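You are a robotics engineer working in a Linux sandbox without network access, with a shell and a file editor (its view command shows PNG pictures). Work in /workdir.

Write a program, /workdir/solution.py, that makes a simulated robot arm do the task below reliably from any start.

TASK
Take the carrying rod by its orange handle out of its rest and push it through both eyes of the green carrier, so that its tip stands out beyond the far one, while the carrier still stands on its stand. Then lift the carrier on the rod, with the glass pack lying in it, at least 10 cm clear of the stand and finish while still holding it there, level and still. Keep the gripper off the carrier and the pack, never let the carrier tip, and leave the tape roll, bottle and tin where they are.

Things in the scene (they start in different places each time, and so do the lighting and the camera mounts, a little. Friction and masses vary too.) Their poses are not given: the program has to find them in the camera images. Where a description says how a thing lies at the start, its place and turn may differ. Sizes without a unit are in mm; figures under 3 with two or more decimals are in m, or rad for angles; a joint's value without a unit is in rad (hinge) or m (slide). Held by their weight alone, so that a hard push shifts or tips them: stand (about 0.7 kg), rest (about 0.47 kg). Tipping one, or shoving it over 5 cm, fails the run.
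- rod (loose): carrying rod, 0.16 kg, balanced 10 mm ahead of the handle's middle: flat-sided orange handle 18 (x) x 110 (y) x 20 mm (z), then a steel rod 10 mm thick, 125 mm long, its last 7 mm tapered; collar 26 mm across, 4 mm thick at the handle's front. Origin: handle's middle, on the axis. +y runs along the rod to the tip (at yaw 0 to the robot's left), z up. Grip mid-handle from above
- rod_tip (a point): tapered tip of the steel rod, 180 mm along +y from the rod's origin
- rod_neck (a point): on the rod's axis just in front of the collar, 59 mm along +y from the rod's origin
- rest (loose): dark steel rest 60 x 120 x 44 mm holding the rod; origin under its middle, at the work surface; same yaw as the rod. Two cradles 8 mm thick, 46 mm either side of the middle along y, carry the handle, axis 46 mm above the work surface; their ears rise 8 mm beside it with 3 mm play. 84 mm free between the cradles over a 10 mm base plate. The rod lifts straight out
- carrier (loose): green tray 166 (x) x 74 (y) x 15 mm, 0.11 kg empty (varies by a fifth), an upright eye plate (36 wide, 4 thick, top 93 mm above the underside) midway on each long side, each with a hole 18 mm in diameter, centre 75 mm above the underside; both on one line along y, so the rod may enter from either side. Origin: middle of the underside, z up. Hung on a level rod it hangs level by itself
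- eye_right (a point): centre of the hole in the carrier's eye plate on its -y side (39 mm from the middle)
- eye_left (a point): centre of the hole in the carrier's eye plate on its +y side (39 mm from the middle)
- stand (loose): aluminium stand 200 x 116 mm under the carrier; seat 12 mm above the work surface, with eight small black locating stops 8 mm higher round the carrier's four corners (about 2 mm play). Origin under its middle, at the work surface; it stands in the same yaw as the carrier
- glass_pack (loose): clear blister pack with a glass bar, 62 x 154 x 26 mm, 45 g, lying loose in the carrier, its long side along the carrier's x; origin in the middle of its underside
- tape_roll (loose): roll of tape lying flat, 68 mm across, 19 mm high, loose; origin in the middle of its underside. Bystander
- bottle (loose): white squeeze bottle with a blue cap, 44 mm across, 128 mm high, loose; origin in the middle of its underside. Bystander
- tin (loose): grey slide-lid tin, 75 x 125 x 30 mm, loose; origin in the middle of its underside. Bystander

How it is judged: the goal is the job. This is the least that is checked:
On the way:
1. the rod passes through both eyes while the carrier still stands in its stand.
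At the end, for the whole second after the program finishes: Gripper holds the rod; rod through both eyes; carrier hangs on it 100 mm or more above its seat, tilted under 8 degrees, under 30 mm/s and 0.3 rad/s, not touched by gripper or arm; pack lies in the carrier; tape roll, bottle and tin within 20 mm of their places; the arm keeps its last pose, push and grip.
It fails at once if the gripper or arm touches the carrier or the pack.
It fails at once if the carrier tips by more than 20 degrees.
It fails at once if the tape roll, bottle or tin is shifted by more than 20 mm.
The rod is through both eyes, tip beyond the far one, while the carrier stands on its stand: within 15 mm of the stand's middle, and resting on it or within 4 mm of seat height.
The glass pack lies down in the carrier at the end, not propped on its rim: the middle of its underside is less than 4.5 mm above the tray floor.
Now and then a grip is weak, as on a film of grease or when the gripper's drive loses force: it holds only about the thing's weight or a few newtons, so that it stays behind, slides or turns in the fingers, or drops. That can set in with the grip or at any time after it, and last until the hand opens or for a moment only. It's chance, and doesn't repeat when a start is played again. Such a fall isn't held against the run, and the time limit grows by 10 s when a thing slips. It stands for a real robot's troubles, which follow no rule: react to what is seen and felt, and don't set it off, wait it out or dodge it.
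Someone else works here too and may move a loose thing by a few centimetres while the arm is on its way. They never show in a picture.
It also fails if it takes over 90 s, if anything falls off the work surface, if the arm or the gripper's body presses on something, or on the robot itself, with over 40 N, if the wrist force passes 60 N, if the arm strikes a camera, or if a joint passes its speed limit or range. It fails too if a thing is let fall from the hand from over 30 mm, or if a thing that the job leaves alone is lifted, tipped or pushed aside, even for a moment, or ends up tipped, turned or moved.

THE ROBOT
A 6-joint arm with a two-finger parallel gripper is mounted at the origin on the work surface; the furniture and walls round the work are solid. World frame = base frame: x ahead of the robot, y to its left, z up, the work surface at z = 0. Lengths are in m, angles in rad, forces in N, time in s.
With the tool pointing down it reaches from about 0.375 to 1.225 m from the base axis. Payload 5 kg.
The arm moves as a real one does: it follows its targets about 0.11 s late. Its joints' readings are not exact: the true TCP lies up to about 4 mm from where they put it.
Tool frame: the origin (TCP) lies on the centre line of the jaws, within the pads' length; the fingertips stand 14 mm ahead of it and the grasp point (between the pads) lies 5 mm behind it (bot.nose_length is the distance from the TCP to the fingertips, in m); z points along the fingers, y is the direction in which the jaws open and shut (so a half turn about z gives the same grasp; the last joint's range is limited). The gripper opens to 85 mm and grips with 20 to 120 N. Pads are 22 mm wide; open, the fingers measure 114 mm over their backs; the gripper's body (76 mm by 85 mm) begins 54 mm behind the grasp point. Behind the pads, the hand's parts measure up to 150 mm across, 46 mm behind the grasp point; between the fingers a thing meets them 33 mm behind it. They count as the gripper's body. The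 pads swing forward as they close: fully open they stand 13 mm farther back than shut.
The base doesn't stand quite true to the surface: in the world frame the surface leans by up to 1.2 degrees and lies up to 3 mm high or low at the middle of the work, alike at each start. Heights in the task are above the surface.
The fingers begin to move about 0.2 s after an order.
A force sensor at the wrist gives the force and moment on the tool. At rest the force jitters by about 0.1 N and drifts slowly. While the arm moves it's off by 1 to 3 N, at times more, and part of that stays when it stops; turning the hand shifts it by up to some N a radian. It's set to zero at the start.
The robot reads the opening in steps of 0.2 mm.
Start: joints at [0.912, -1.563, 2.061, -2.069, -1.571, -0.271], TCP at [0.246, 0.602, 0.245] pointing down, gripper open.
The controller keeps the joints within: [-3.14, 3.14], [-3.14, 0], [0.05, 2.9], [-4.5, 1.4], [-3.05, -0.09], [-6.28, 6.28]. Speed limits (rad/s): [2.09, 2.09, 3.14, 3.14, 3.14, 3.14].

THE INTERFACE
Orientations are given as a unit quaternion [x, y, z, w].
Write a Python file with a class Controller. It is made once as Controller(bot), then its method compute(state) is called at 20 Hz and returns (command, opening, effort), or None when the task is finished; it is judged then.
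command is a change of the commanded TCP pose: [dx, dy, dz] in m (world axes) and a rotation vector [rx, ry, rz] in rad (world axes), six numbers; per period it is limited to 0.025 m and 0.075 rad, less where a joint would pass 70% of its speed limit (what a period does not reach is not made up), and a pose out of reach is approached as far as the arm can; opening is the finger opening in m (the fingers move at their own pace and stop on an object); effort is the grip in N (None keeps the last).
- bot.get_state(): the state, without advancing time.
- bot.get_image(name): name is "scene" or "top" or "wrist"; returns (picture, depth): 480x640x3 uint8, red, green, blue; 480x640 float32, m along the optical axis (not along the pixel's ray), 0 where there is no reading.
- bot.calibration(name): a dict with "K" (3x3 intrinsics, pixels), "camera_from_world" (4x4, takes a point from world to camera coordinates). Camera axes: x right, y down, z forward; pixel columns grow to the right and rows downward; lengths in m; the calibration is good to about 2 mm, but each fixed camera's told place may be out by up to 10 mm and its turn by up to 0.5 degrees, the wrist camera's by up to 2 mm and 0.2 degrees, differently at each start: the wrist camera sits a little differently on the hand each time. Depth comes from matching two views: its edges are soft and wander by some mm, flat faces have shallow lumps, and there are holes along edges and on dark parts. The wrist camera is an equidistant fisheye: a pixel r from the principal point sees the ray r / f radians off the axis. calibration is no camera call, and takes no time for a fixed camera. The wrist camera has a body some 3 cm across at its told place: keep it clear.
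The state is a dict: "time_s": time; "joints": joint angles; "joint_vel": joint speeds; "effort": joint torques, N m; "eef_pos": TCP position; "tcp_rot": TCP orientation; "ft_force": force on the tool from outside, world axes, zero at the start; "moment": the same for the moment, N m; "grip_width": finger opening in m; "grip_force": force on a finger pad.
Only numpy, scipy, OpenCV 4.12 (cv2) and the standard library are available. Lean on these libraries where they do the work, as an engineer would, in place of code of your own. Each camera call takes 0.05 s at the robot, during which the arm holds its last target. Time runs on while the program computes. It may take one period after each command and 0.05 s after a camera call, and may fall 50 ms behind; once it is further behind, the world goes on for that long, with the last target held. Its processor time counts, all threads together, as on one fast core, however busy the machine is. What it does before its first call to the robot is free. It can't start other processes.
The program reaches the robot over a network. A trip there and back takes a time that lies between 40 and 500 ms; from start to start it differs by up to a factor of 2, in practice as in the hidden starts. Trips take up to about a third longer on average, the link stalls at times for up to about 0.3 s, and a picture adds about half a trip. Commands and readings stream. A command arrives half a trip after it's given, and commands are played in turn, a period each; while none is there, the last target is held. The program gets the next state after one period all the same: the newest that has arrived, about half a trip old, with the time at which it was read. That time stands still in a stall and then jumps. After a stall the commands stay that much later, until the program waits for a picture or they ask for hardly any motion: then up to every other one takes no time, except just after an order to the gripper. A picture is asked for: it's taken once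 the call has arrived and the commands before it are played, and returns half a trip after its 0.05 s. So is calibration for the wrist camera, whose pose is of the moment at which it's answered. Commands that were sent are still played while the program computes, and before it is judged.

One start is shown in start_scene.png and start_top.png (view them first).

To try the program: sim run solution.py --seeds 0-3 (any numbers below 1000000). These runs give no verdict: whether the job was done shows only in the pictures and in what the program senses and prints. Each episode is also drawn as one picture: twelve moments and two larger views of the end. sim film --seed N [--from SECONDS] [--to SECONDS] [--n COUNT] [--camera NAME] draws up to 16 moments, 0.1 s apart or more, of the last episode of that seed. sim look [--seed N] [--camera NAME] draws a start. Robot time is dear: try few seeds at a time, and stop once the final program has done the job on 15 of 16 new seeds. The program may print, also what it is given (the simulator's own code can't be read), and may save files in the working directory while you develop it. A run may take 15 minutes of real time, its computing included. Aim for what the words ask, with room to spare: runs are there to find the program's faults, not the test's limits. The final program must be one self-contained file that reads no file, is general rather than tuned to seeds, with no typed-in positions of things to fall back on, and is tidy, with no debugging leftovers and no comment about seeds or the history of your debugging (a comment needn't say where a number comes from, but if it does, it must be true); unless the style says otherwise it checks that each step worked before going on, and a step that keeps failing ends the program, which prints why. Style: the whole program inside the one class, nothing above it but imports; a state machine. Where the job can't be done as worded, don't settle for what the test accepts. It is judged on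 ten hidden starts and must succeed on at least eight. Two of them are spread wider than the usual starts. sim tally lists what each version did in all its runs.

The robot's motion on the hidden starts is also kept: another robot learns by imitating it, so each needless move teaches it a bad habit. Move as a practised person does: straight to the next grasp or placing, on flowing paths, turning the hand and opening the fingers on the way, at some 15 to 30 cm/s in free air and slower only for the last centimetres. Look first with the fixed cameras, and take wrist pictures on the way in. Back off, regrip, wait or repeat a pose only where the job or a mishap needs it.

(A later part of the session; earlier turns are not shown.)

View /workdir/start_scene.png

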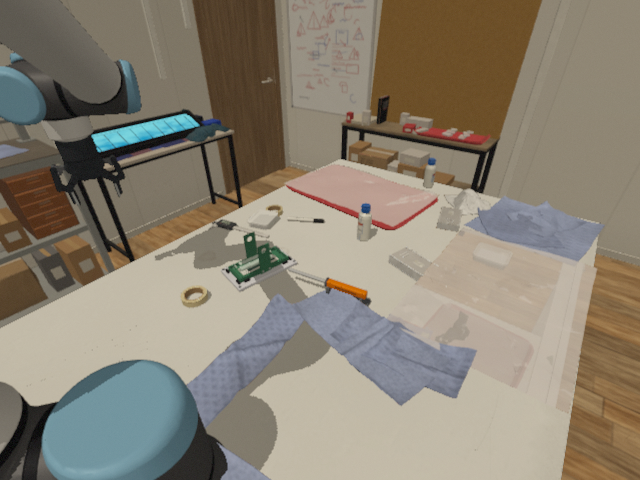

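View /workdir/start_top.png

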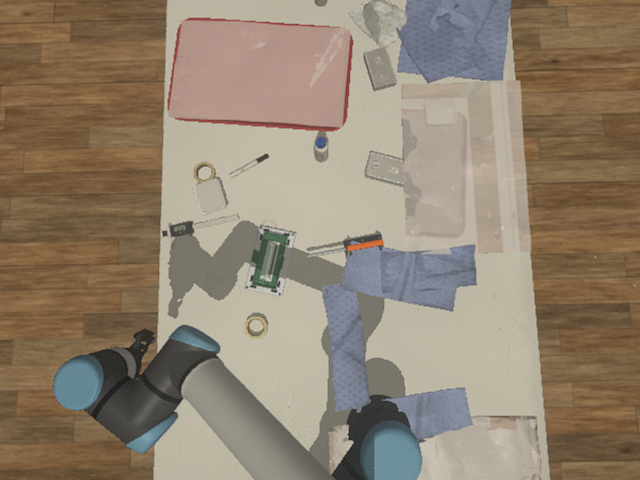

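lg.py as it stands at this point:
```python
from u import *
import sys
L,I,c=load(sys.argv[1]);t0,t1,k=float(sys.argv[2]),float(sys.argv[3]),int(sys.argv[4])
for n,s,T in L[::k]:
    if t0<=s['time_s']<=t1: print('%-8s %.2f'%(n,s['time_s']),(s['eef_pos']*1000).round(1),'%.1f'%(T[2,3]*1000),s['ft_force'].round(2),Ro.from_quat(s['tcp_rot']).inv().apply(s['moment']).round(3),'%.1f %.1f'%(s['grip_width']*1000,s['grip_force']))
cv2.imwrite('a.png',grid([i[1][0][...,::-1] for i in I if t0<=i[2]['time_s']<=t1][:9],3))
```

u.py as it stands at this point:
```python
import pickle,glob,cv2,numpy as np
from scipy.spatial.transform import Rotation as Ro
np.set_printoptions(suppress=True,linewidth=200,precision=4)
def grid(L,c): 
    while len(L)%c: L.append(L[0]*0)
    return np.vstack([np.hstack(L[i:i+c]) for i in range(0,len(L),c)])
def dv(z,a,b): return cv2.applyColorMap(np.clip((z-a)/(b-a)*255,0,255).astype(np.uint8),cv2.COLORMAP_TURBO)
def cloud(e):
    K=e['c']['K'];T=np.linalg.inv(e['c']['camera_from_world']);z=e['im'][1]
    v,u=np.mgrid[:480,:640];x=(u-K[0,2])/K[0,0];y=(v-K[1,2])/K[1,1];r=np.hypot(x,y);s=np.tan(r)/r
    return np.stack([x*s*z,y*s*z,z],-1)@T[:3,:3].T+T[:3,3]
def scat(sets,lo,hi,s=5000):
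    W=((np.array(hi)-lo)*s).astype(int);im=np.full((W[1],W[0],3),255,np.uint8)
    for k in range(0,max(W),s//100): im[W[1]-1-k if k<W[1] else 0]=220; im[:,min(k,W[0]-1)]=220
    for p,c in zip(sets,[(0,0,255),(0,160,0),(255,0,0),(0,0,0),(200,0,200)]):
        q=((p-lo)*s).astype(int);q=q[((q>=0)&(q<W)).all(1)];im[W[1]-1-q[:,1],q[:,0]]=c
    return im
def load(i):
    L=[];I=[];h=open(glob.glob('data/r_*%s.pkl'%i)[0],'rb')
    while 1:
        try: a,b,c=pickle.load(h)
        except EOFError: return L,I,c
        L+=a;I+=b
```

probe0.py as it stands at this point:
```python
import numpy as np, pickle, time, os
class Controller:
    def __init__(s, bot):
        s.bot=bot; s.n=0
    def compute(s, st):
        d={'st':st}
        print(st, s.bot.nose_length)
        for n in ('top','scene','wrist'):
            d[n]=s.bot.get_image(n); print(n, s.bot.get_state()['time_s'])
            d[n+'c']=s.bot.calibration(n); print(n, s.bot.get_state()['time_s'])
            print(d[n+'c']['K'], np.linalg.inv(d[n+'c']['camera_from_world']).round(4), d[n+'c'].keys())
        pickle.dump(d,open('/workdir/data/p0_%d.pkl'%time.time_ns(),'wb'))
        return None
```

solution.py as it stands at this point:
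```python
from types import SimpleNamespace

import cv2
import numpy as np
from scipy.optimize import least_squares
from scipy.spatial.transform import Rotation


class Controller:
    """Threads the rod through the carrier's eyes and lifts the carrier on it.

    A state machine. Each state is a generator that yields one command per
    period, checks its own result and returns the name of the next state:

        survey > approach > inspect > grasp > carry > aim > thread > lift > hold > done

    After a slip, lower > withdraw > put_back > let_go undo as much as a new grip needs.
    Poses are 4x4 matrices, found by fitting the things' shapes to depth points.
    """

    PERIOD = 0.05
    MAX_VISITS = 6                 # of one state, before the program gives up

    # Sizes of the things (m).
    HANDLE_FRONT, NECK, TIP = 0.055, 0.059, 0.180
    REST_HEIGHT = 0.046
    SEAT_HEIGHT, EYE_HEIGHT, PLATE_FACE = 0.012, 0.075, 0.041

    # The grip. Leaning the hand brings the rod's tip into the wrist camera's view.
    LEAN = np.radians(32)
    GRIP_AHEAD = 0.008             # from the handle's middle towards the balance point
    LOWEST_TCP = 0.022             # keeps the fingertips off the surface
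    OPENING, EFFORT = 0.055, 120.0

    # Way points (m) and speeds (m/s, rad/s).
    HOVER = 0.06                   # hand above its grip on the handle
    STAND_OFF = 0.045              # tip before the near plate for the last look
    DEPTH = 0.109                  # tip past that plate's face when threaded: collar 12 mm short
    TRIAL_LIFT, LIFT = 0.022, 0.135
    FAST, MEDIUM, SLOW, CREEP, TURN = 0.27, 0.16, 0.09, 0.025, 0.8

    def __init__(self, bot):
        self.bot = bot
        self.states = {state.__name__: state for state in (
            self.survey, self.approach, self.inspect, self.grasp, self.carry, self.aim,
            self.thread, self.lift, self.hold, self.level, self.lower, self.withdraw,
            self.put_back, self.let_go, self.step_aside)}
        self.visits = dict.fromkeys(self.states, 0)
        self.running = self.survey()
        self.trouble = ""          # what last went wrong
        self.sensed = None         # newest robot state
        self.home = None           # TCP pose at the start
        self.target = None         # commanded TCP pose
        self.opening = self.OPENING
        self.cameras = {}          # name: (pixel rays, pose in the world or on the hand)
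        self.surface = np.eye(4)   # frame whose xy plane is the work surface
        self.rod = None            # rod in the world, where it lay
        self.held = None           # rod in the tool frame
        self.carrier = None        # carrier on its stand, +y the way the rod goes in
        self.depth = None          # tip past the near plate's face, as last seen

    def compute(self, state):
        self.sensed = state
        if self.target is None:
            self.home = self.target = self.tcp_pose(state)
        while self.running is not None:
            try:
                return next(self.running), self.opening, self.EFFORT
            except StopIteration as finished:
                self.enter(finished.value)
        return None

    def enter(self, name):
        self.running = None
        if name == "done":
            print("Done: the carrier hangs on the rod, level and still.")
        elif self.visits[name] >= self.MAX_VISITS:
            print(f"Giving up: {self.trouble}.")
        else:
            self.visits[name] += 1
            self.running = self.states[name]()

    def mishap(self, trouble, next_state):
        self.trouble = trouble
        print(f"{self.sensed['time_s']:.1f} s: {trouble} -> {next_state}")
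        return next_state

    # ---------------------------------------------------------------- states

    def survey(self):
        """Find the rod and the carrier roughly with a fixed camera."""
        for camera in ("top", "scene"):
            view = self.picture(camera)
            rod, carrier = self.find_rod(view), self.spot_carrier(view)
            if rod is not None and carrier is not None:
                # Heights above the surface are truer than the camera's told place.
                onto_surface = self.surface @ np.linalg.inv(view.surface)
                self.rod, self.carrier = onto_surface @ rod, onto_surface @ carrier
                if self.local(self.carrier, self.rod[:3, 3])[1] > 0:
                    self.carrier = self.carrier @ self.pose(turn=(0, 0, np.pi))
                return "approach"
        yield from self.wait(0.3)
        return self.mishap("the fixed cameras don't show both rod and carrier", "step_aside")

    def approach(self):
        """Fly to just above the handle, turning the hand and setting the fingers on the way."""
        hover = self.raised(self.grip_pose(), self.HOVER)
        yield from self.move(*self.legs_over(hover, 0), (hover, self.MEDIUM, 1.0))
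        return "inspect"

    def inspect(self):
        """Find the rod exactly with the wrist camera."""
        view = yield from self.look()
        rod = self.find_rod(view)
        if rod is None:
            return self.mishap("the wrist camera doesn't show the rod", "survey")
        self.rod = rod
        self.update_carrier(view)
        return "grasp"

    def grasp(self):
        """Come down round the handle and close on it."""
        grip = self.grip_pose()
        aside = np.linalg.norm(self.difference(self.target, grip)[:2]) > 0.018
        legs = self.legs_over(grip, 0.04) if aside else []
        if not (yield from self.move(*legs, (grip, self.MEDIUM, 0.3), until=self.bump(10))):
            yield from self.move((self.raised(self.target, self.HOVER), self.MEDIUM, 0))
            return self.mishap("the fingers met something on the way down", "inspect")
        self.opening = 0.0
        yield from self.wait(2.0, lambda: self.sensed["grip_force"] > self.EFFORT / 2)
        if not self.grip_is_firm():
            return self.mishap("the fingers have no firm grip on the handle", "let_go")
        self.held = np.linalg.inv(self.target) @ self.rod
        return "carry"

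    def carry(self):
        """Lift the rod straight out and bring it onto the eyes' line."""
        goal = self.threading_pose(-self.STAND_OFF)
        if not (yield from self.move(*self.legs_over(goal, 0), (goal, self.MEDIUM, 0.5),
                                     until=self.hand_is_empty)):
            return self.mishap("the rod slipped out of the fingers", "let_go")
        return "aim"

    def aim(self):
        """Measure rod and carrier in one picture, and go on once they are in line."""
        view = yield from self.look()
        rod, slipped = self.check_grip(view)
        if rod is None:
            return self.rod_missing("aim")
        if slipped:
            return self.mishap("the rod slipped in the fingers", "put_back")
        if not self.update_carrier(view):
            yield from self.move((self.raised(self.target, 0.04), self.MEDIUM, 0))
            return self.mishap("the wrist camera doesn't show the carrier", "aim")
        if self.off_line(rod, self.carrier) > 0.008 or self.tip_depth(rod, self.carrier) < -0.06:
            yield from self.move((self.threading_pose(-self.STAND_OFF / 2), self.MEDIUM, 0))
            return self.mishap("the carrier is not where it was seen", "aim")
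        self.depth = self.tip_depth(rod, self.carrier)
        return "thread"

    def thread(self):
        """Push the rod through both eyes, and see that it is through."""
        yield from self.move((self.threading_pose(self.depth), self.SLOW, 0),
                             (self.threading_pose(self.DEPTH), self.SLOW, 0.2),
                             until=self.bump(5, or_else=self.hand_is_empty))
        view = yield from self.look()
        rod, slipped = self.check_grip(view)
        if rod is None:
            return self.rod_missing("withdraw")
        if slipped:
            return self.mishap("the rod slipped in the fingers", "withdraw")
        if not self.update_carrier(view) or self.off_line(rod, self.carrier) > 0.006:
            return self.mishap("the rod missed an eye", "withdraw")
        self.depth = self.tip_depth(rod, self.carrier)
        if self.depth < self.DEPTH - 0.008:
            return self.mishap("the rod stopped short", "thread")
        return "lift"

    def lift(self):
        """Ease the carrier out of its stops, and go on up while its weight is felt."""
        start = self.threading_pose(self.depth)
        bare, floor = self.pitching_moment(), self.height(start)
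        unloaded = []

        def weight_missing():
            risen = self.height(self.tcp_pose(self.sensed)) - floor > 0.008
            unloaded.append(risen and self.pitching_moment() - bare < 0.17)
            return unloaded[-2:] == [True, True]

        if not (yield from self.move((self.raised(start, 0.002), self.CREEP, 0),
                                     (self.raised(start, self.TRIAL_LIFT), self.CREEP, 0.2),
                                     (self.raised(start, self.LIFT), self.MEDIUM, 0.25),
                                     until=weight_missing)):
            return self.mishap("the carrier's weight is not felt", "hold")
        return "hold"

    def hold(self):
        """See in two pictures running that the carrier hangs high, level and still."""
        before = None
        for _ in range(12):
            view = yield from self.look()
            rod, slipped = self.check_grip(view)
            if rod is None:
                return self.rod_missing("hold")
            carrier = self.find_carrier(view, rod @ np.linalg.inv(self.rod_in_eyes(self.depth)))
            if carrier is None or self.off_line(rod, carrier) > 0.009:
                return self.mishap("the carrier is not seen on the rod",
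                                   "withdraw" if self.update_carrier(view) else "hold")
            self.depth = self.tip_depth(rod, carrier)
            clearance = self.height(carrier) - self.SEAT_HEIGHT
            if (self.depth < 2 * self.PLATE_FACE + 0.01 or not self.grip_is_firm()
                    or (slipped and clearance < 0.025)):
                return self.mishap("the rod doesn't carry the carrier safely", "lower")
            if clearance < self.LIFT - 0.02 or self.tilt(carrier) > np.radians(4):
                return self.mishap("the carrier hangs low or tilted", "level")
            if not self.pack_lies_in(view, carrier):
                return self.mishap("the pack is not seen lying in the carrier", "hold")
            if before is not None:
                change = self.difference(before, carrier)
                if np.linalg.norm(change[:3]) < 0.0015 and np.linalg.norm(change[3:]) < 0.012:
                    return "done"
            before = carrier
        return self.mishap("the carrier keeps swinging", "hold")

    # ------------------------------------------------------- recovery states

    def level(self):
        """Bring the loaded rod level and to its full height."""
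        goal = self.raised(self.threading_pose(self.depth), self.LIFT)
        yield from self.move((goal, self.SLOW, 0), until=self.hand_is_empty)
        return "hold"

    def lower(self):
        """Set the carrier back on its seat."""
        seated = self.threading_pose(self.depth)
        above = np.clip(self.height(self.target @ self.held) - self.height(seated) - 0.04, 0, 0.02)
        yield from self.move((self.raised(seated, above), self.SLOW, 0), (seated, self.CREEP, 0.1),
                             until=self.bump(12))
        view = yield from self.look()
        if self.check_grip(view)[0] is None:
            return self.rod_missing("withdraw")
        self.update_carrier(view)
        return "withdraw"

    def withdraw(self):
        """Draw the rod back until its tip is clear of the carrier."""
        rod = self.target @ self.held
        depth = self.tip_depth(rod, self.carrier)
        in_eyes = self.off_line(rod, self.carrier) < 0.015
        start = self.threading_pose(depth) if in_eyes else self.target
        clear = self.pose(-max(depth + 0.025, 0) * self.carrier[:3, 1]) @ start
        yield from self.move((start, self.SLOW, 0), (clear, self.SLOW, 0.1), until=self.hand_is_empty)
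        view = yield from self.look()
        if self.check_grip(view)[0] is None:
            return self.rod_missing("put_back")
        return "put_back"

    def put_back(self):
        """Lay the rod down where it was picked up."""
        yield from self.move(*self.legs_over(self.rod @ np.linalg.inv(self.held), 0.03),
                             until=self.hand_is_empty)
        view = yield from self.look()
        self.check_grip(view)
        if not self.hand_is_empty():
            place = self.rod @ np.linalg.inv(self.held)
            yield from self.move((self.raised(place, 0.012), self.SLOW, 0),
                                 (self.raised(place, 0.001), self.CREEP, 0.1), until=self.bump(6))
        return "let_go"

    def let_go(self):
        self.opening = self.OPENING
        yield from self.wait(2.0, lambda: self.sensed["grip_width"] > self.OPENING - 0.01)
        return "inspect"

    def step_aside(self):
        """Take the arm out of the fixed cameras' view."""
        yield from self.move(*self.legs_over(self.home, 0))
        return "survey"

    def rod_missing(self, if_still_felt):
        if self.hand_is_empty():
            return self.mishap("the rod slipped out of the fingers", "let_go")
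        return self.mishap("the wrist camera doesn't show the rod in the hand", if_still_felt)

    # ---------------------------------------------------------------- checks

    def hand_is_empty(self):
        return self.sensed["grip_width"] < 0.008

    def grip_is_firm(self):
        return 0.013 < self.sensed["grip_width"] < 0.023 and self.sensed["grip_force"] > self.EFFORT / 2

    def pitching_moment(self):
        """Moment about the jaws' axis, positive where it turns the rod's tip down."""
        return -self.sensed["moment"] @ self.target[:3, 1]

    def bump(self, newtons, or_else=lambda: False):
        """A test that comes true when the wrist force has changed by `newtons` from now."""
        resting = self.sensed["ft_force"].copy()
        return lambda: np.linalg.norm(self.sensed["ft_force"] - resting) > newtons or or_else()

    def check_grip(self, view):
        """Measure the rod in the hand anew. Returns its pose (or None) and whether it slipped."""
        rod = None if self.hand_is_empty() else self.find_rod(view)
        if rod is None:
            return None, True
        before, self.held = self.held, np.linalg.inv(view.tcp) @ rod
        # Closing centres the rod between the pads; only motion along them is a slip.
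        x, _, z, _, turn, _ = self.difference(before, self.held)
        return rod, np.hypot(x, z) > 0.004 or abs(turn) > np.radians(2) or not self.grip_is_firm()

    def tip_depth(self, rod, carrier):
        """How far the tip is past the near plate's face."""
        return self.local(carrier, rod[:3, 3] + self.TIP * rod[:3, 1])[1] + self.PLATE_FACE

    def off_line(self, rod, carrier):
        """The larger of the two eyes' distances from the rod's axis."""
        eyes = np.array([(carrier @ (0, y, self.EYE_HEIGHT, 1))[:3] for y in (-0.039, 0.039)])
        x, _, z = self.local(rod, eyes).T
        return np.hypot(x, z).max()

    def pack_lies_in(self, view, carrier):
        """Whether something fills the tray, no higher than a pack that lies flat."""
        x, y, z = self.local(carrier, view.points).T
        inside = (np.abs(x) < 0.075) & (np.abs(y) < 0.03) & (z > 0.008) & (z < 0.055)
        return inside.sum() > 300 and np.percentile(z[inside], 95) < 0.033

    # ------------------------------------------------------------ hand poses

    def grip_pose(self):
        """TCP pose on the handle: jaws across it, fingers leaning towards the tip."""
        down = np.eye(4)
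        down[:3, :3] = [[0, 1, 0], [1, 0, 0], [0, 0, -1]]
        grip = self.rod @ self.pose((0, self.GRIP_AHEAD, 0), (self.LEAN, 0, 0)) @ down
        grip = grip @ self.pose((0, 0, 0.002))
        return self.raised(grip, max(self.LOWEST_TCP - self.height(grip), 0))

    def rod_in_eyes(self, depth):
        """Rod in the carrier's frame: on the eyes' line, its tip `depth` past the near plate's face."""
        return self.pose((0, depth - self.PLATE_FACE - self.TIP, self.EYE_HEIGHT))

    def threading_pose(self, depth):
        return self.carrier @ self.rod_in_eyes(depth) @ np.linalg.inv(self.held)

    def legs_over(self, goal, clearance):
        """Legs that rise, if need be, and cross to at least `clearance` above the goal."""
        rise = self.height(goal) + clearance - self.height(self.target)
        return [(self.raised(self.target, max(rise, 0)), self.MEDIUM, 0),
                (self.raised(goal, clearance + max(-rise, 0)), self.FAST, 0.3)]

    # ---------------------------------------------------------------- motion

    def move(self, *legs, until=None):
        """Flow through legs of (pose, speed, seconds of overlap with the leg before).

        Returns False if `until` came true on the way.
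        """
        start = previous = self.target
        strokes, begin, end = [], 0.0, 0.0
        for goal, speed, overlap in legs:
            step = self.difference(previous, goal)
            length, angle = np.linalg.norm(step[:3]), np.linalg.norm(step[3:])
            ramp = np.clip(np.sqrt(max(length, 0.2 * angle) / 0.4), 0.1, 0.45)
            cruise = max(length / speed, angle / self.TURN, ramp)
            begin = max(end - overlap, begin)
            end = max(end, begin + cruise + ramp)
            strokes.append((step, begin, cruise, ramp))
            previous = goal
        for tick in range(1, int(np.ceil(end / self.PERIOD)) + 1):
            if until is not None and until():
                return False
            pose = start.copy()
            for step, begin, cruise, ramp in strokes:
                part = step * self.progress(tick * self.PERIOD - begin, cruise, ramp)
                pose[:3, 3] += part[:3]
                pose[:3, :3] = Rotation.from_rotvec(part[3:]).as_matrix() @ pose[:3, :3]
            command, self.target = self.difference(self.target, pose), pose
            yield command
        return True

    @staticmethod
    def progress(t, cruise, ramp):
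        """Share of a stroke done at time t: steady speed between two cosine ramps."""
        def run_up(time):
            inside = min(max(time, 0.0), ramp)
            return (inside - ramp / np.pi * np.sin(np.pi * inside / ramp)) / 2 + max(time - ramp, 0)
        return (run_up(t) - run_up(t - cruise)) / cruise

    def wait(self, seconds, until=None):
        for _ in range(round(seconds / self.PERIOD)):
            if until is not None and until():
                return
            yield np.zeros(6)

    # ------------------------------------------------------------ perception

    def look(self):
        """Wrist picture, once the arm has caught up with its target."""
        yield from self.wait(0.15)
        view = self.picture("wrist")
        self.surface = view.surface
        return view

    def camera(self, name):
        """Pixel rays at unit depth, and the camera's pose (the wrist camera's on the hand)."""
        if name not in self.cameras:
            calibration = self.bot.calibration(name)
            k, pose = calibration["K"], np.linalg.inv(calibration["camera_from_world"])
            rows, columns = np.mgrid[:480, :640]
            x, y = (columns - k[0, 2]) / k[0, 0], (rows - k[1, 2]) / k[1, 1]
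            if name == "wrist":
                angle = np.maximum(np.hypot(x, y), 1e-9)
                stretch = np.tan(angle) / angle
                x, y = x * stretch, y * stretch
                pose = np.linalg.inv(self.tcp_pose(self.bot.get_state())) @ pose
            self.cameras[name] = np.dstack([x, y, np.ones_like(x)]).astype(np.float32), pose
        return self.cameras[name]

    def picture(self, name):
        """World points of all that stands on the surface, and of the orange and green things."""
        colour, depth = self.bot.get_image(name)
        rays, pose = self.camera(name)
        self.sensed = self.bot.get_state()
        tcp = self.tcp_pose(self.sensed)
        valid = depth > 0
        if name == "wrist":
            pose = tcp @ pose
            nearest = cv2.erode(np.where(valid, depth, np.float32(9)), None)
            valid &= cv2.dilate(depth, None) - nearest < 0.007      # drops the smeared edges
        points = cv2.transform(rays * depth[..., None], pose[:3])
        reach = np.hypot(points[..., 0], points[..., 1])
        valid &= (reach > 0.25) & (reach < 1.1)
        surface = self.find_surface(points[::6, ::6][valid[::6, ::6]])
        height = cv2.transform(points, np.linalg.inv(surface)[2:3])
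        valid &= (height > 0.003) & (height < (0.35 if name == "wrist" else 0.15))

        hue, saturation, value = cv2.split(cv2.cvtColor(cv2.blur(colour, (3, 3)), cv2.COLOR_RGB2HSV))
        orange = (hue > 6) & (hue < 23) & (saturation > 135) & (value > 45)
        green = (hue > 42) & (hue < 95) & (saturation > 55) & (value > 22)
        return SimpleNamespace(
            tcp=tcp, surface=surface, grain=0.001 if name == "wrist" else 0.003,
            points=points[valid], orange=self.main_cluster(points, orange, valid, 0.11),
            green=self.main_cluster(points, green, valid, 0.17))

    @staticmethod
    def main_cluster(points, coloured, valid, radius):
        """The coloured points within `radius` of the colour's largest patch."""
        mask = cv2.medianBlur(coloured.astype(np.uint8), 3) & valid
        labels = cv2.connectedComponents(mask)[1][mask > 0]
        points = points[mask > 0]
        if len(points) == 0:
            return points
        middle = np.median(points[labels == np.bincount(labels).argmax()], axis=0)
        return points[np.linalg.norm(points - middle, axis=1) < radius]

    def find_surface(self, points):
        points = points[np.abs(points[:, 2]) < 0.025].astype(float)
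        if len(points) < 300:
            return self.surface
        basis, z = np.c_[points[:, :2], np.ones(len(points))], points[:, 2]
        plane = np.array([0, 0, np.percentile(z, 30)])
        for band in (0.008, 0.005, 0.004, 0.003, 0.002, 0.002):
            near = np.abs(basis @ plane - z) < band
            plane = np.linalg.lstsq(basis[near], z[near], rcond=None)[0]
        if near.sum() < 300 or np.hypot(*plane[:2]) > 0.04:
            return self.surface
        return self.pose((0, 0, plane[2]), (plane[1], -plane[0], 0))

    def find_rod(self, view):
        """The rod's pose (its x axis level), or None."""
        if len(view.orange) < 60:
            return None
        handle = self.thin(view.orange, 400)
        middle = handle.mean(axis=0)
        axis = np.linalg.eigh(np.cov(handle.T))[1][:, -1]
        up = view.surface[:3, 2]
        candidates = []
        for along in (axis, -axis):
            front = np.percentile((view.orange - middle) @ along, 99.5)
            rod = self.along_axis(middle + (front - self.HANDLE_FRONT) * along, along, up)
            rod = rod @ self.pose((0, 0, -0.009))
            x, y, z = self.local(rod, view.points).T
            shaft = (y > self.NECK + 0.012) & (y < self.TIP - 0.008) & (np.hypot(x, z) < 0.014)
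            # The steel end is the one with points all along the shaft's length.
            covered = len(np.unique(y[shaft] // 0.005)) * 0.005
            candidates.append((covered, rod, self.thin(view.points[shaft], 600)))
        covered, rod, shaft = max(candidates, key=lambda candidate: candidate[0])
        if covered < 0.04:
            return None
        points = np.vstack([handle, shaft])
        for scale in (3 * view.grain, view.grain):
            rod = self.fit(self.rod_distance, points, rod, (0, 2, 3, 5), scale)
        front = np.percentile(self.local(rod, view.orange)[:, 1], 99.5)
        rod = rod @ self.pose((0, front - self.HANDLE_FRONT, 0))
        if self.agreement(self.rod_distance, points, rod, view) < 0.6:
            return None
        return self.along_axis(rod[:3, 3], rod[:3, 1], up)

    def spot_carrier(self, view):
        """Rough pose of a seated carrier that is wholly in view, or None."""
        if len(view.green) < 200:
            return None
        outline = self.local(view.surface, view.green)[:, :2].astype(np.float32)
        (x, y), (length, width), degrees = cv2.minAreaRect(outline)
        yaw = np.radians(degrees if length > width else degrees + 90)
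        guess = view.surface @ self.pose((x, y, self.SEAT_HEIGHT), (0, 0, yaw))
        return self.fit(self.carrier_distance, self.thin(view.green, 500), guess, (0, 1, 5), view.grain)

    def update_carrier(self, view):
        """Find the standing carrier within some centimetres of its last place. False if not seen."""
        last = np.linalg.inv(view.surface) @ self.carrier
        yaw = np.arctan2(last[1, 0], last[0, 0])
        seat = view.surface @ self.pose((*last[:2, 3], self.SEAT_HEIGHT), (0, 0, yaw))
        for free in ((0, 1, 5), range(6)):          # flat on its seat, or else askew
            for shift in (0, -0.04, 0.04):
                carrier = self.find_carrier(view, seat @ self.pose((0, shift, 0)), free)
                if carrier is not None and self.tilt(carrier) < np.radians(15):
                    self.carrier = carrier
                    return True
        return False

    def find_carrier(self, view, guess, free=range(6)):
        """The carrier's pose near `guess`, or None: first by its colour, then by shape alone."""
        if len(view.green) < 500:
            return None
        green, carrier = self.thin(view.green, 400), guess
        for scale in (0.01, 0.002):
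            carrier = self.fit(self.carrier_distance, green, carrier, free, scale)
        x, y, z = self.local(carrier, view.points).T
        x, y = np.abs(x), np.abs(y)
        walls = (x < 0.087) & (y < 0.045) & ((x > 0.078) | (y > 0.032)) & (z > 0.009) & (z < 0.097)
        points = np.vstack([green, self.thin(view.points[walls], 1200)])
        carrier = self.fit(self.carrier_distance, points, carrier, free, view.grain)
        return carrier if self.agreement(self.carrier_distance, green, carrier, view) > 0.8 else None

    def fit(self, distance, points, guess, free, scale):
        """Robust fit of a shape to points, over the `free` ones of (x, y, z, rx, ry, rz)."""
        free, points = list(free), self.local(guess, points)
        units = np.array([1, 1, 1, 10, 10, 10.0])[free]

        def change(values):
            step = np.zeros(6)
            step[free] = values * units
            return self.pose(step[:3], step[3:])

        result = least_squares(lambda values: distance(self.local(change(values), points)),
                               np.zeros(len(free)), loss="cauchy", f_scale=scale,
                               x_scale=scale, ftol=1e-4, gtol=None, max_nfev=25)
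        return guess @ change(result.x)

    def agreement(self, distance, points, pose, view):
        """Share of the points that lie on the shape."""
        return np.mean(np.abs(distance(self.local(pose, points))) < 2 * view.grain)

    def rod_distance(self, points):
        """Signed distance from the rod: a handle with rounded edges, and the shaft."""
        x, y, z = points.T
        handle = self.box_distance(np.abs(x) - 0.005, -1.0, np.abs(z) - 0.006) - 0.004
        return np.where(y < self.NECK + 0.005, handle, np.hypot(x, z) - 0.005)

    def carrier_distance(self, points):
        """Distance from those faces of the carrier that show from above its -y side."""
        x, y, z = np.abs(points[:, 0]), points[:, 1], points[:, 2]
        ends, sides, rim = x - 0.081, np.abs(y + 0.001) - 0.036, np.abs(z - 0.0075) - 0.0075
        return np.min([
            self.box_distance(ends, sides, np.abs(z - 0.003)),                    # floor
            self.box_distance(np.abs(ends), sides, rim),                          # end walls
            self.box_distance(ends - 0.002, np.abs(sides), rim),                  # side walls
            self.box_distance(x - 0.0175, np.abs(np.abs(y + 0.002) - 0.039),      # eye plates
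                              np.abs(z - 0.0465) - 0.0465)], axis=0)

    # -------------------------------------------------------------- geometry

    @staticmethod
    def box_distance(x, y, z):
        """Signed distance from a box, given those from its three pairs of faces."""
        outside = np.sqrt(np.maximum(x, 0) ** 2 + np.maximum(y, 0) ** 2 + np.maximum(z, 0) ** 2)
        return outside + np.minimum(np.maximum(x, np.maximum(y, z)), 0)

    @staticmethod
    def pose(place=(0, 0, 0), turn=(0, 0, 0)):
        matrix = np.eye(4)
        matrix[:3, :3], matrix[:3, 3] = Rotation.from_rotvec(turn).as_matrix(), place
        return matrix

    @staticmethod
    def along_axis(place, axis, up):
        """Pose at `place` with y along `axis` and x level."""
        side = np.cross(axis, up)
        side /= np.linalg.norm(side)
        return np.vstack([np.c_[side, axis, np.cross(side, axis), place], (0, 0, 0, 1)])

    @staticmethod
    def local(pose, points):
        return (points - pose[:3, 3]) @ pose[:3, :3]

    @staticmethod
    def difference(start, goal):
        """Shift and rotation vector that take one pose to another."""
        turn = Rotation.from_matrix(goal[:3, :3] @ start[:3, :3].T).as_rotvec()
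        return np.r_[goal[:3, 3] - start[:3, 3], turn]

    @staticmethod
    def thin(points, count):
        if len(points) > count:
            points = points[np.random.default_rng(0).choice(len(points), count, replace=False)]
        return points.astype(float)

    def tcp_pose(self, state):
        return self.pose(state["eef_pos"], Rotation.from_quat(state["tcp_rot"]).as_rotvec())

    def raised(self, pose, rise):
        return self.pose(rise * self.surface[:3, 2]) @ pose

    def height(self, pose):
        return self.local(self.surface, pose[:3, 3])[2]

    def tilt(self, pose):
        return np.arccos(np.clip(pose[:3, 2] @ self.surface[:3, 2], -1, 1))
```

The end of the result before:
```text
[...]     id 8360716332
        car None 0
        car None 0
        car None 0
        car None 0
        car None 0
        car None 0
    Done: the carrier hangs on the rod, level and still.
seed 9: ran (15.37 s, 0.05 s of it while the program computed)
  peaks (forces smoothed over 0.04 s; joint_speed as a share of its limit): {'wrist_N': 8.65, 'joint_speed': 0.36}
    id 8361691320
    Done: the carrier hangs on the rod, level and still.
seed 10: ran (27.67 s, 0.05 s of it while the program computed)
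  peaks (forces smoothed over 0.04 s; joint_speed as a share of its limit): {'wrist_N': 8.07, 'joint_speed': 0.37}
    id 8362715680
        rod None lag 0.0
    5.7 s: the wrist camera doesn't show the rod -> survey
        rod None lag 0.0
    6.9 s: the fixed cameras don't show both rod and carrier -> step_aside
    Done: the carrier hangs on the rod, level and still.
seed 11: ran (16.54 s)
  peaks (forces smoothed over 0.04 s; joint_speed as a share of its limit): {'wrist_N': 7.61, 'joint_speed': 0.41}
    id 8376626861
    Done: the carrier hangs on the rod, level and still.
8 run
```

```bash
cd /workdir; sed -n '/^seed 6: /,/^seed 7:/p;/^seed 10: /,/^seed 11:/p' log1; python3 lg.py 8340034183 5.5 9.5 2; cp a.png b.png; python3 lg.py 8362715680 0 20 1000
```

View /workdir/a.png

```text
seed 6: ran (19.75 s, 0.06 s of it while the program computed)
  peaks (forces smoothed over 0.04 s; joint_speed as a share of its limit): {'wrist_N': 8.68, 'joint_speed': 0.33}
  printed:
    id 8340034183
        rod ([551.7, 85.5, 45.8, 17.2, -3.2, 0.0], 'tcp in rod', [-139.6, 566.0, 243.2, -39.5, 3.3, 2.8]) lag 0.0
    0.33 == approach
    3.36 == inspect
        rod ([546.6, 93.7, 46.2, 15.5, 0.0, 0.0], 'tcp in rod', [2.7, -1.4, 58.1, 1.6, 29.3, 0.1]) lag 0.0
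        car ([494.8, 341.0, 12.0, -4.9, 0.0, 0.0], 'rod in car', [72.7, -242.0, 34.2, 20.4, 0.0, -0.0]) 6089
    4.33 == grasp
    5.97 == carry
    6.8 s: the rod slipped out of the fingers -> let_go
    6.83 == let_go
    7.67 == inspect
        rod ([548.6, 93.5, 46.3, 15.8, -0.0, -0.0], 'tcp in rod', [-50.5, 11.6, 38.4, -13.8, 32.0, 0.0]) lag 0.0
        car ([494.6, 340.9, 12.0, -4.9, 0.0, 0.0], 'rod in car', [74.8, -242.0, 34.3, 20.6, -0.0, 0.0]) 6691
    8.31 == grasp
    10.12 == carry
    11.41 == aim
        rod ([473.9, 76.0, 86.6, -4.9, 0.0, 0.0], 'tcp in rod', [-1.9, 8.8, -1.4, -0.0, 32.0, 0.0]) lag 0.1
        car ([494.3, 340.9, 12.0, -4.9, 0.0, 0.0], 'rod in car', [2.4, -265.6, 74.6, 0.1, 0.0, 0.0]) 5693
    12.05 == thread
        rod ([484.2, 229.3, 87.7, -5.0, 0.1, 0.0], 'tcp in rod', [-1.7, 8.6, -1.4, 0.1, 32.0, -0.1]) lag 0.1
        car ([493.7, 340.4, 12.0, -4.8, 0.0, 0.0], 'rod in car', [-0.2, -111.5, 75.7, -0.2, 0.1, 0.0]) 18376
    14.95 == lift
    16.88 == hold
        rod ([484.0, 229.3, 222.3, -4.9, -0.1, -0.0], 'tcp in rod', [-1.6, 8.6, -1.4, 0.2, 32.1, -0.0]) lag 0.3
        car ([493.2, 339.7, 142.9, -4.8, -0.4, 0.3], 'rod in car', [-0.3, -111.3, 78.6, -0.1, 0.3, -0.3]) 16607
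        rod ([484.1, 229.1, 222.3, -5.0, -0.1, -0.0], 'tcp in rod', [-1.6, 8.8, -1.4, 0.2, 32.0, -0.0]) lag 0.3
        car ([493.4, 339.8, 143.0, -4.9, -0.4, 0.3], 'rod in car', [-0.3, -111.6, 78.6, -0.1, 0.3, -0.3]) 16588
    18.31 == done
    Done: the carrier hangs on the rod, level and still.
seed 7: ran (15.15 s, 0.06 s of it while the program computed)
seed 10: ran (27.67 s, 0.05 s of it while the program computed)
  peaks (forces smoothed over 0.04 s; joint_speed as a share of its limit): {'wrist_N': 8.07, 'joint_speed': 0.37}
  printed:
    id 8362715680
        rod ([528.9, -76.2, 50.2, -176.3, -8.8, 0.0], 'tcp in rod', [238.3, -715.4, 92.6, 153.9, -7.6, -3.5]) lag 0.0
    0.30 == approach
    4.46 == inspect
        rod None lag 0.0
    5.7 s: the wrist camera doesn't show the rod -> survey
    5.67 == survey
        rod None lag 0.0
        rod ([528.7, -84.7, 45.6, 5.6, -0.7, 0.0], 'tcp in rod', [1.5, -1.9, 50.3, 178.3, 21.9, -0.5]) lag 0.0
    6.9 s: the fixed cameras don't show both rod and carrier -> step_aside
    6.86 == step_aside
    11.81 == survey
        rod ([525.5, -82.9, 46.2, 6.3, -2.0, 0.0], 'tcp in rod', [-202.4, 701.7, 229.3, -28.5, 2.1, 1.3]) lag 0.1
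    12.46 == approach
    16.02 == inspect
        rod ([525.3, -84.3, 46.1, 6.1, -0.0, -0.0], 'tcp in rod', [0.8, 10.3, 57.2, -0.0, 30.0, 0.4]) lag 0.0
        car ([556.3, 159.7, 12.0, -14.0, 0.0, 0.0], 'rod in car', [28.9, -244.2, 34.1, 20.1, -0.0, 0.0]) 8280
    16.64 == grasp
    18.27 == carry
    19.45 == aim
        rod ([491.6, -98.8, 86.5, -14.0, 0.0, 0.0], 'tcp in rod', [0.3, 9.6, -1.7, -0.0, 32.0, 0.1]) lag 0.1
        car ([555.7, 160.3, 12.0, -13.8, 0.0, 0.0], 'rod in car', [-0.4, -266.8, 74.5, -0.2, 0.0, -0.0]) 5698
    20.16 == thread
        rod ([529.0, 51.5, 87.9, -13.7, 0.0, 0.0], 'tcp in rod', [0.0, 9.5, -1.8, -0.1, 31.9, -0.0]) lag 0.1
        car ([555.5, 160.1, 12.0, -13.8, 0.0, 0.0], 'rod in car', [0.2, -111.8, 75.9, 0.1, 0.0, -0.0]) 18146
    22.94 == lift
    24.92 == hold
        rod ([528.1, 51.6, 222.0, -14.0, -0.2, 0.0], 'tcp in rod', [0.4, 9.6, -1.8, 0.1, 32.1, -0.0]) lag 0.3
        car ([555.2, 159.5, 142.7, -13.8, -0.5, 0.0], 'rod in car', [-0.6, -111.9, 78.4, -0.2, 0.3, -0.0]) 16654
        rod ([528.2, 51.6, 222.0, -14.0, -0.1, 0.0], 'tcp in rod', [0.4, 9.6, -1.8, 0.1, 32.1, 0.0]) lag 0.3
        car ([555.3, 159.5, 142.8, -13.8, -0.5, 0.0], 'rod in car', [-0.5, -111.9, 78.3, -0.2, 0.3, -0.0]) 16689
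    26.23 == done
    Done: the carrier hangs on the rod, level and still.
seed 11: ran (16.54 s)
grasp    5.54 [543.9 102.9  44.1] 43.7 [-0.29 -0.07  0.38] [ 0.006 -1.08   0.001] 54.9 0.0
grasp    5.61 [543.9 102.9  43.8] 43.7 [-0.38 -0.07  0.31] [-0.014 -1.072 -0.005] 54.9 0.0
grasp    5.72 [544.  102.9  43.7] 43.7 [-0.18  0.11  0.18] [-0.015 -1.058 -0.009] 49.2 0.0
grasp    5.81 [544.  102.9  43.7] 43.7 [-0.29 -0.12  0.15] [-0.023 -1.061 -0.012] 36.7 0.0
grasp    5.91 [544.  102.9  43.7] 43.7 [-4.35 -1.53  0.32] [ 0.835 -1.035  0.031] 21.6 0.7
carry    6.02 [544.2 102.9  43.9] 44.7 [-1.5  -0.12  6.79] [ 0.363 -0.096 -0.001] 16.1 117.0
carry    6.12 [544.2 102.9  43.9] 50.5 [-1.6  -0.07  6.64] [ 0.35  -0.116  0.008] 16.1 117.0
carry    6.22 [544.2 102.9  43.9] 61.7 [-0.4  -0.03 -1.27] [ 0.013 -1.319 -0.034] 17.2 48.8
carry    6.32 [544.  102.9  43.8] 73.9 [ 0.07  0.25 -0.67] [-0.047 -1.193 -0.006] 17.8 12.4
carry    6.44 [543.8 102.9  44.4] 82.0 [-0.34  0.38 -1.26] [-0.029 -1.22  -0.006] 17.8 11.7
carry    6.53 [543.7 103.   47.3] 84.4 [-0.64  0.13 -1.9 ] [-0.007 -1.224 -0.023] 17.8 10.4
carry    6.61 [543.7 103.1  53.7] 84.5 [-0.42 -0.32 -1.56] [-0.011 -1.178 -0.003] 17.8 8.1
carry    6.70 [543.7 103.1  63.8] 84.4 [-0.33  0.67 -1.39] [-0.021 -1.16  -0.013] 17.6 10.3
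let_go   6.83 [542.4 102.7  77.6] 84.4 [1.07 0.36 1.35] [-0.132 -1.011 -0.006] 5.1 0.0
let_go   6.94 [536.4 101.2  83.1] 84.4 [0.97 0.83 1.53] [-0.151 -1.018 -0.012] 0.0 0.0
let_go   7.02 [528.6  99.2  84.2] 84.4 [0.52 0.27 0.7 ] [-0.129 -1.028 -0.012] 0.0 0.0
let_go   7.12 [513.4  95.5  84.6] 84.4 [-0.02  0.32  1.03] [-0.044 -1.053  0.001] 0.0 0.0
let_go   7.24 [499.4  92.7  84.3] 84.4 [-2.45 -0.01 -0.5 ] [ 0.249 -1.074 -0.002] 0.0 0.0
let_go   7.31 [497.3  92.1  84.4] 84.4 [-0.79  0.14  0.55] [ 0.075 -1.067 -0.013] 0.0 0.0
let_go   7.41 [496.5  91.8  84.4] 84.4 [-0.2  -0.07  0.44] [ 0.013 -1.074  0.006] 9.5 0.0
let_go   7.53 [496.4  91.7  84.4] 84.4 [-0.1  -0.08  0.27] [ 0.012 -1.06   0.01 ] 28.2 0.0
let_go   7.64 [496.4  91.7  84.4] 84.4 [-0.19 -0.07  0.2 ] [ 0.02  -1.058  0.   ] 44.5 0.0
inspect  7.72 [496.4  91.7  84.4] 84.4 [-0.05 -0.08  0.48] [ 0.003 -1.068 -0.01 ] 54.5 0.0
grasp    7.83 [496.4  91.7  84.4] 84.4 [-0.06  0.07  0.27] [-0.002 -1.054  0.   ] 54.9 0.0
grasp    8.35 [496.4  91.7  84.4] 84.4 [-0.14 -0.02  0.28] [-0.01  -1.052  0.003] 54.9 0.0
grasp    8.43 [496.4  91.7  84.4] 84.4 [-0.11  0.03  0.31] [-0.004 -1.055  0.005] 54.9 0.0
grasp    8.61 [496.4  91.7  84.4] 84.5 [-0.08  0.07  0.2 ] [-0.003 -1.062 -0.005] 54.9 0.0
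grasp    8.69 [496.5  91.8  84.4] 84.4 [-0.47 -0.03  0.52] [ 0.034 -1.065 -0.008] 54.9 0.0
grasp    8.78 [497.9  92.2  84.3] 82.0 [-0.94  0.05  0.55] [ 0.106 -1.059 -0.01 ] 54.9 0.0
grasp    8.88 [502.8  93.3  84.3] 73.9 [-1.44 -0.18  0.37] [ 0.145 -1.08  -0.008] 54.9 0.0
grasp    8.97 [510.2  94.7  84.6] 61.7 [ 0.68 -0.23  0.59] [-0.081 -1.074  0.001] 54.9 0.0
grasp    9.10 [521.9  97.6  84.4] 50.8 [-0.78  0.16  0.12] [ 0.066 -1.059  0.012] 54.9 0.0
grasp    9.21 [534.5 100.2  84. ] 45.3 [ 0.56 -0.69  1.11] [-0.108 -1.032 -0.004] 54.9 0.0
grasp    9.30 [541.9 101.7  80.7] 44.4 [1.36 0.22 1.32] [-0.15  -1.016 -0.016] 54.9 0.0
grasp    9.41 [545.3 102.5  71.4] 44.4 [0.82 0.36 0.56] [-0.069 -1.022 -0.008] 54.9 0.0
approach 0.00 [245.8 601.7 245.3] 245.3 [0. 0. 0.] [ 0.002 -0.009 -0.004] 85.4 0.0
```

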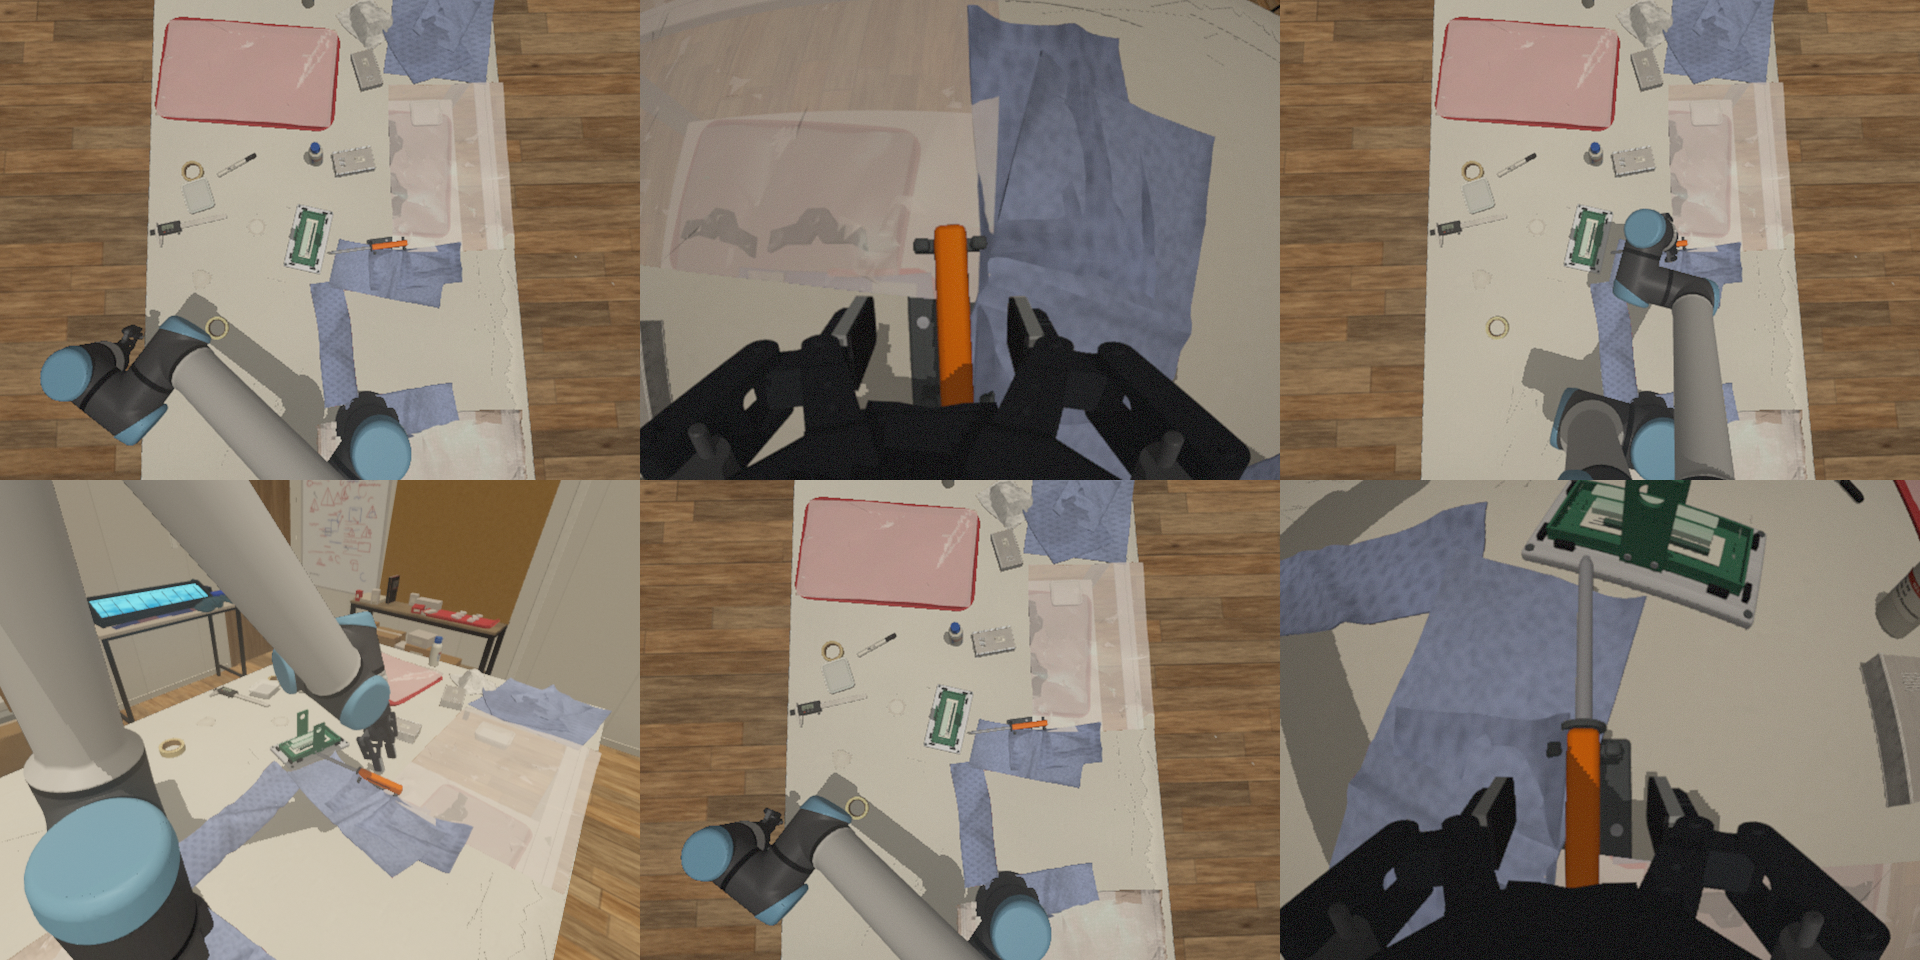

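```bash
cd /workdir; cat > probe2.py <<'E'
import pickle, time
class Controller:
    def __init__(s, bot): s.bot=bot
    def compute(s, st):
        d={'st':st}
        for n in ('top','scene'): d[n]=s.bot.get_image(n); d[n+'c']=s.bot.calibration(n)
        pickle.dump(d,open('/workdir/data/p0_%d.pkl'%time.time_ns(),'wb'))
E
sim run probe2.py --seeds 12-31 | tail -1
python3 - <<'E'
s=open('solution.py').read()
def between(a,b,new):
    global s
    i=s.index(a);j=s.index(b,i);s=s[:i]+new+s[j:]
between('            x, y, z = self.local(rod, view.points).T\n            shaft','        for scale in (3','''            candidates.append((*self.find_shaft(view, rod), rod))
        (other, _, _), (length, shaft, rod) = sorted(candidates, key=lambda candidate: candidate[0])
        if length - other < 0.035:
            return None
        points = np.vstack([handle, self.thin(shaft, 600)])
''')
s=s.replace('''    def spot_carrier''','''    def find_shaft(self, view, rod):
        """Length and points of a narrow ridge where a rod in this pose would have its shaft."""
        x, y, z = self.local(rod, view.points).T
        near = (np.abs(x) < 0.03) & (y > 0.07) & (y < 0.17) & (np.abs(z) < 0.02)
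        points, x, z, slices = view.points[near], x[near], z[near], y[near] // 0.005
        length, shaft = 0.0, np.zeros(len(points), bool)
        for index in np.unique(slices):
            here = slices == index
            crest = np.argmax(np.where(here & (np.abs(x) < 0.015), z, -1))
            aside = np.abs(x - x[crest])
            high = here & (z > z[crest] - 0.005)
            if here[crest] and not np.any(high & (aside > 0.010) & (aside < 0.018)):
                length += 0.005
                shaft |= high & (aside < 0.010)
        return length, points[shaft]

    def spot_carrier''')
s=s.replace('''                                     until=self.hand_is_empty)):
            return self.mishap("the rod slipped out of the fingers", "let_go")
        return "aim"''','''                                     until=self.grip_is_weak)):
            return self.mishap("the grip gave way", "put_back")
        return "aim"''')
s=s.replace('or_else=self.hand_is_empty','or_else=self.grip_is_weak').replace('not self.grip_is_firm()','self.grip_is_weak()')
between('    def grip_is_firm','    def pitching','''    def grip_is_weak(self):
        on_handle = 0.013 < self.sensed["grip_width"] < 0.023
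        return not on_handle or self.sensed["grip_force"] < self.EFFORT / 2

''')
s=s.replace('return unloaded[-2:] == [True, True]','return unloaded[-2:] == [True, True] or self.grip_is_weak()').replace('weight_missing','load_lost').replace('''"the carrier's weight is not felt"''','''"the grip doesn't bear the carrier's weight"''')
s=s.replace('HANDLE_FRONT, NECK, TIP = 0.055, 0.059, 0.180','HANDLE_FRONT, TIP = 0.055, 0.180')
open('solution.py','w').write(s)
E
cat > off2.py <<'E'
from u import *
from solution import Controller as C0
class C(C0):
    def find_shaft(s,v,r):
        o=super().find_shaft(v,r);s.l.append(round(o[0]*1000));return o
def f(T): return None if T is None else np.r_[T[:3,3]*1000,Ro.from_matrix(T[:3,:3]).as_euler('ZXY',degrees=True)[:2]].round(0)
class B:
    def get_image(s,n): return s.d[n]
    def calibration(s,n): return s.d[n+'c']
    def get_state(s): return s.d['st']
b=B();L=[]
D=[pickle.load(open(fn,'rb')) for fn in sorted(glob.glob('data/p0*'))]
_,I,cal=load('8362715680')
D+=[{'top':I[k][1],'topc':cal['top'][0],'st':I[0][2]} for k in (0,4)]
for b.d in D:
    c=C(b)
    for n in ('top','scene'):
        if n not in b.d: continue
        c.l=[];v=c.picture(n);r=c.find_rod(v);k=c.spot_carrier(v);I=np.linalg.inv(v.surface)
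        print(n,sorted(c.l),f(r if r is None else I@r),f(k if k is None else I@k),len(v.orange),len(v.green),end=' | ')
    print();L.append(b.d['top'][0][110:360,170:470,::-1])
cv2.imwrite('a.png',grid(L[8:28],5))
E
python3 off2.py
```

View /workdir/a.png

```text
20 run
Traceback (most recent call last):
  File "/workdir/off2.py", line 19, in <module>
    c.l=[];v=c.picture(n);r=c.find_rod(v);k=c.spot_carrier(v);I=np.linalg.inv(v.surface)
                            ~~~~~~~~~~^^^
  File "/workdir/solution.py", line 489, in find_rod
    rod = self.fit(self.rod_distance, points, rod, (0, 2, 3, 5), scale)
  File "/workdir/solution.py", line 559, in fit
    result = least_squares(lambda values: distance(self.local(change(values), points)),
  File "/workdir/solution.py", line 559, in <lambda>
    result = least_squares(lambda values: distance(self.local(change(values), points)),
                                          ~~~~~~~~^^^^^^^^^^^^^^^^^^^^^^^^^^^^^^^^^^^^
  File "/workdir/solution.py", line 572, in rod_distance
    return np.where(y < self.NECK + 0.005, handle, np.hypot(x, z) - 0.005)
                        ^^^^^^^^^
AttributeError: 'C' object has no attribute 'NECK'
```

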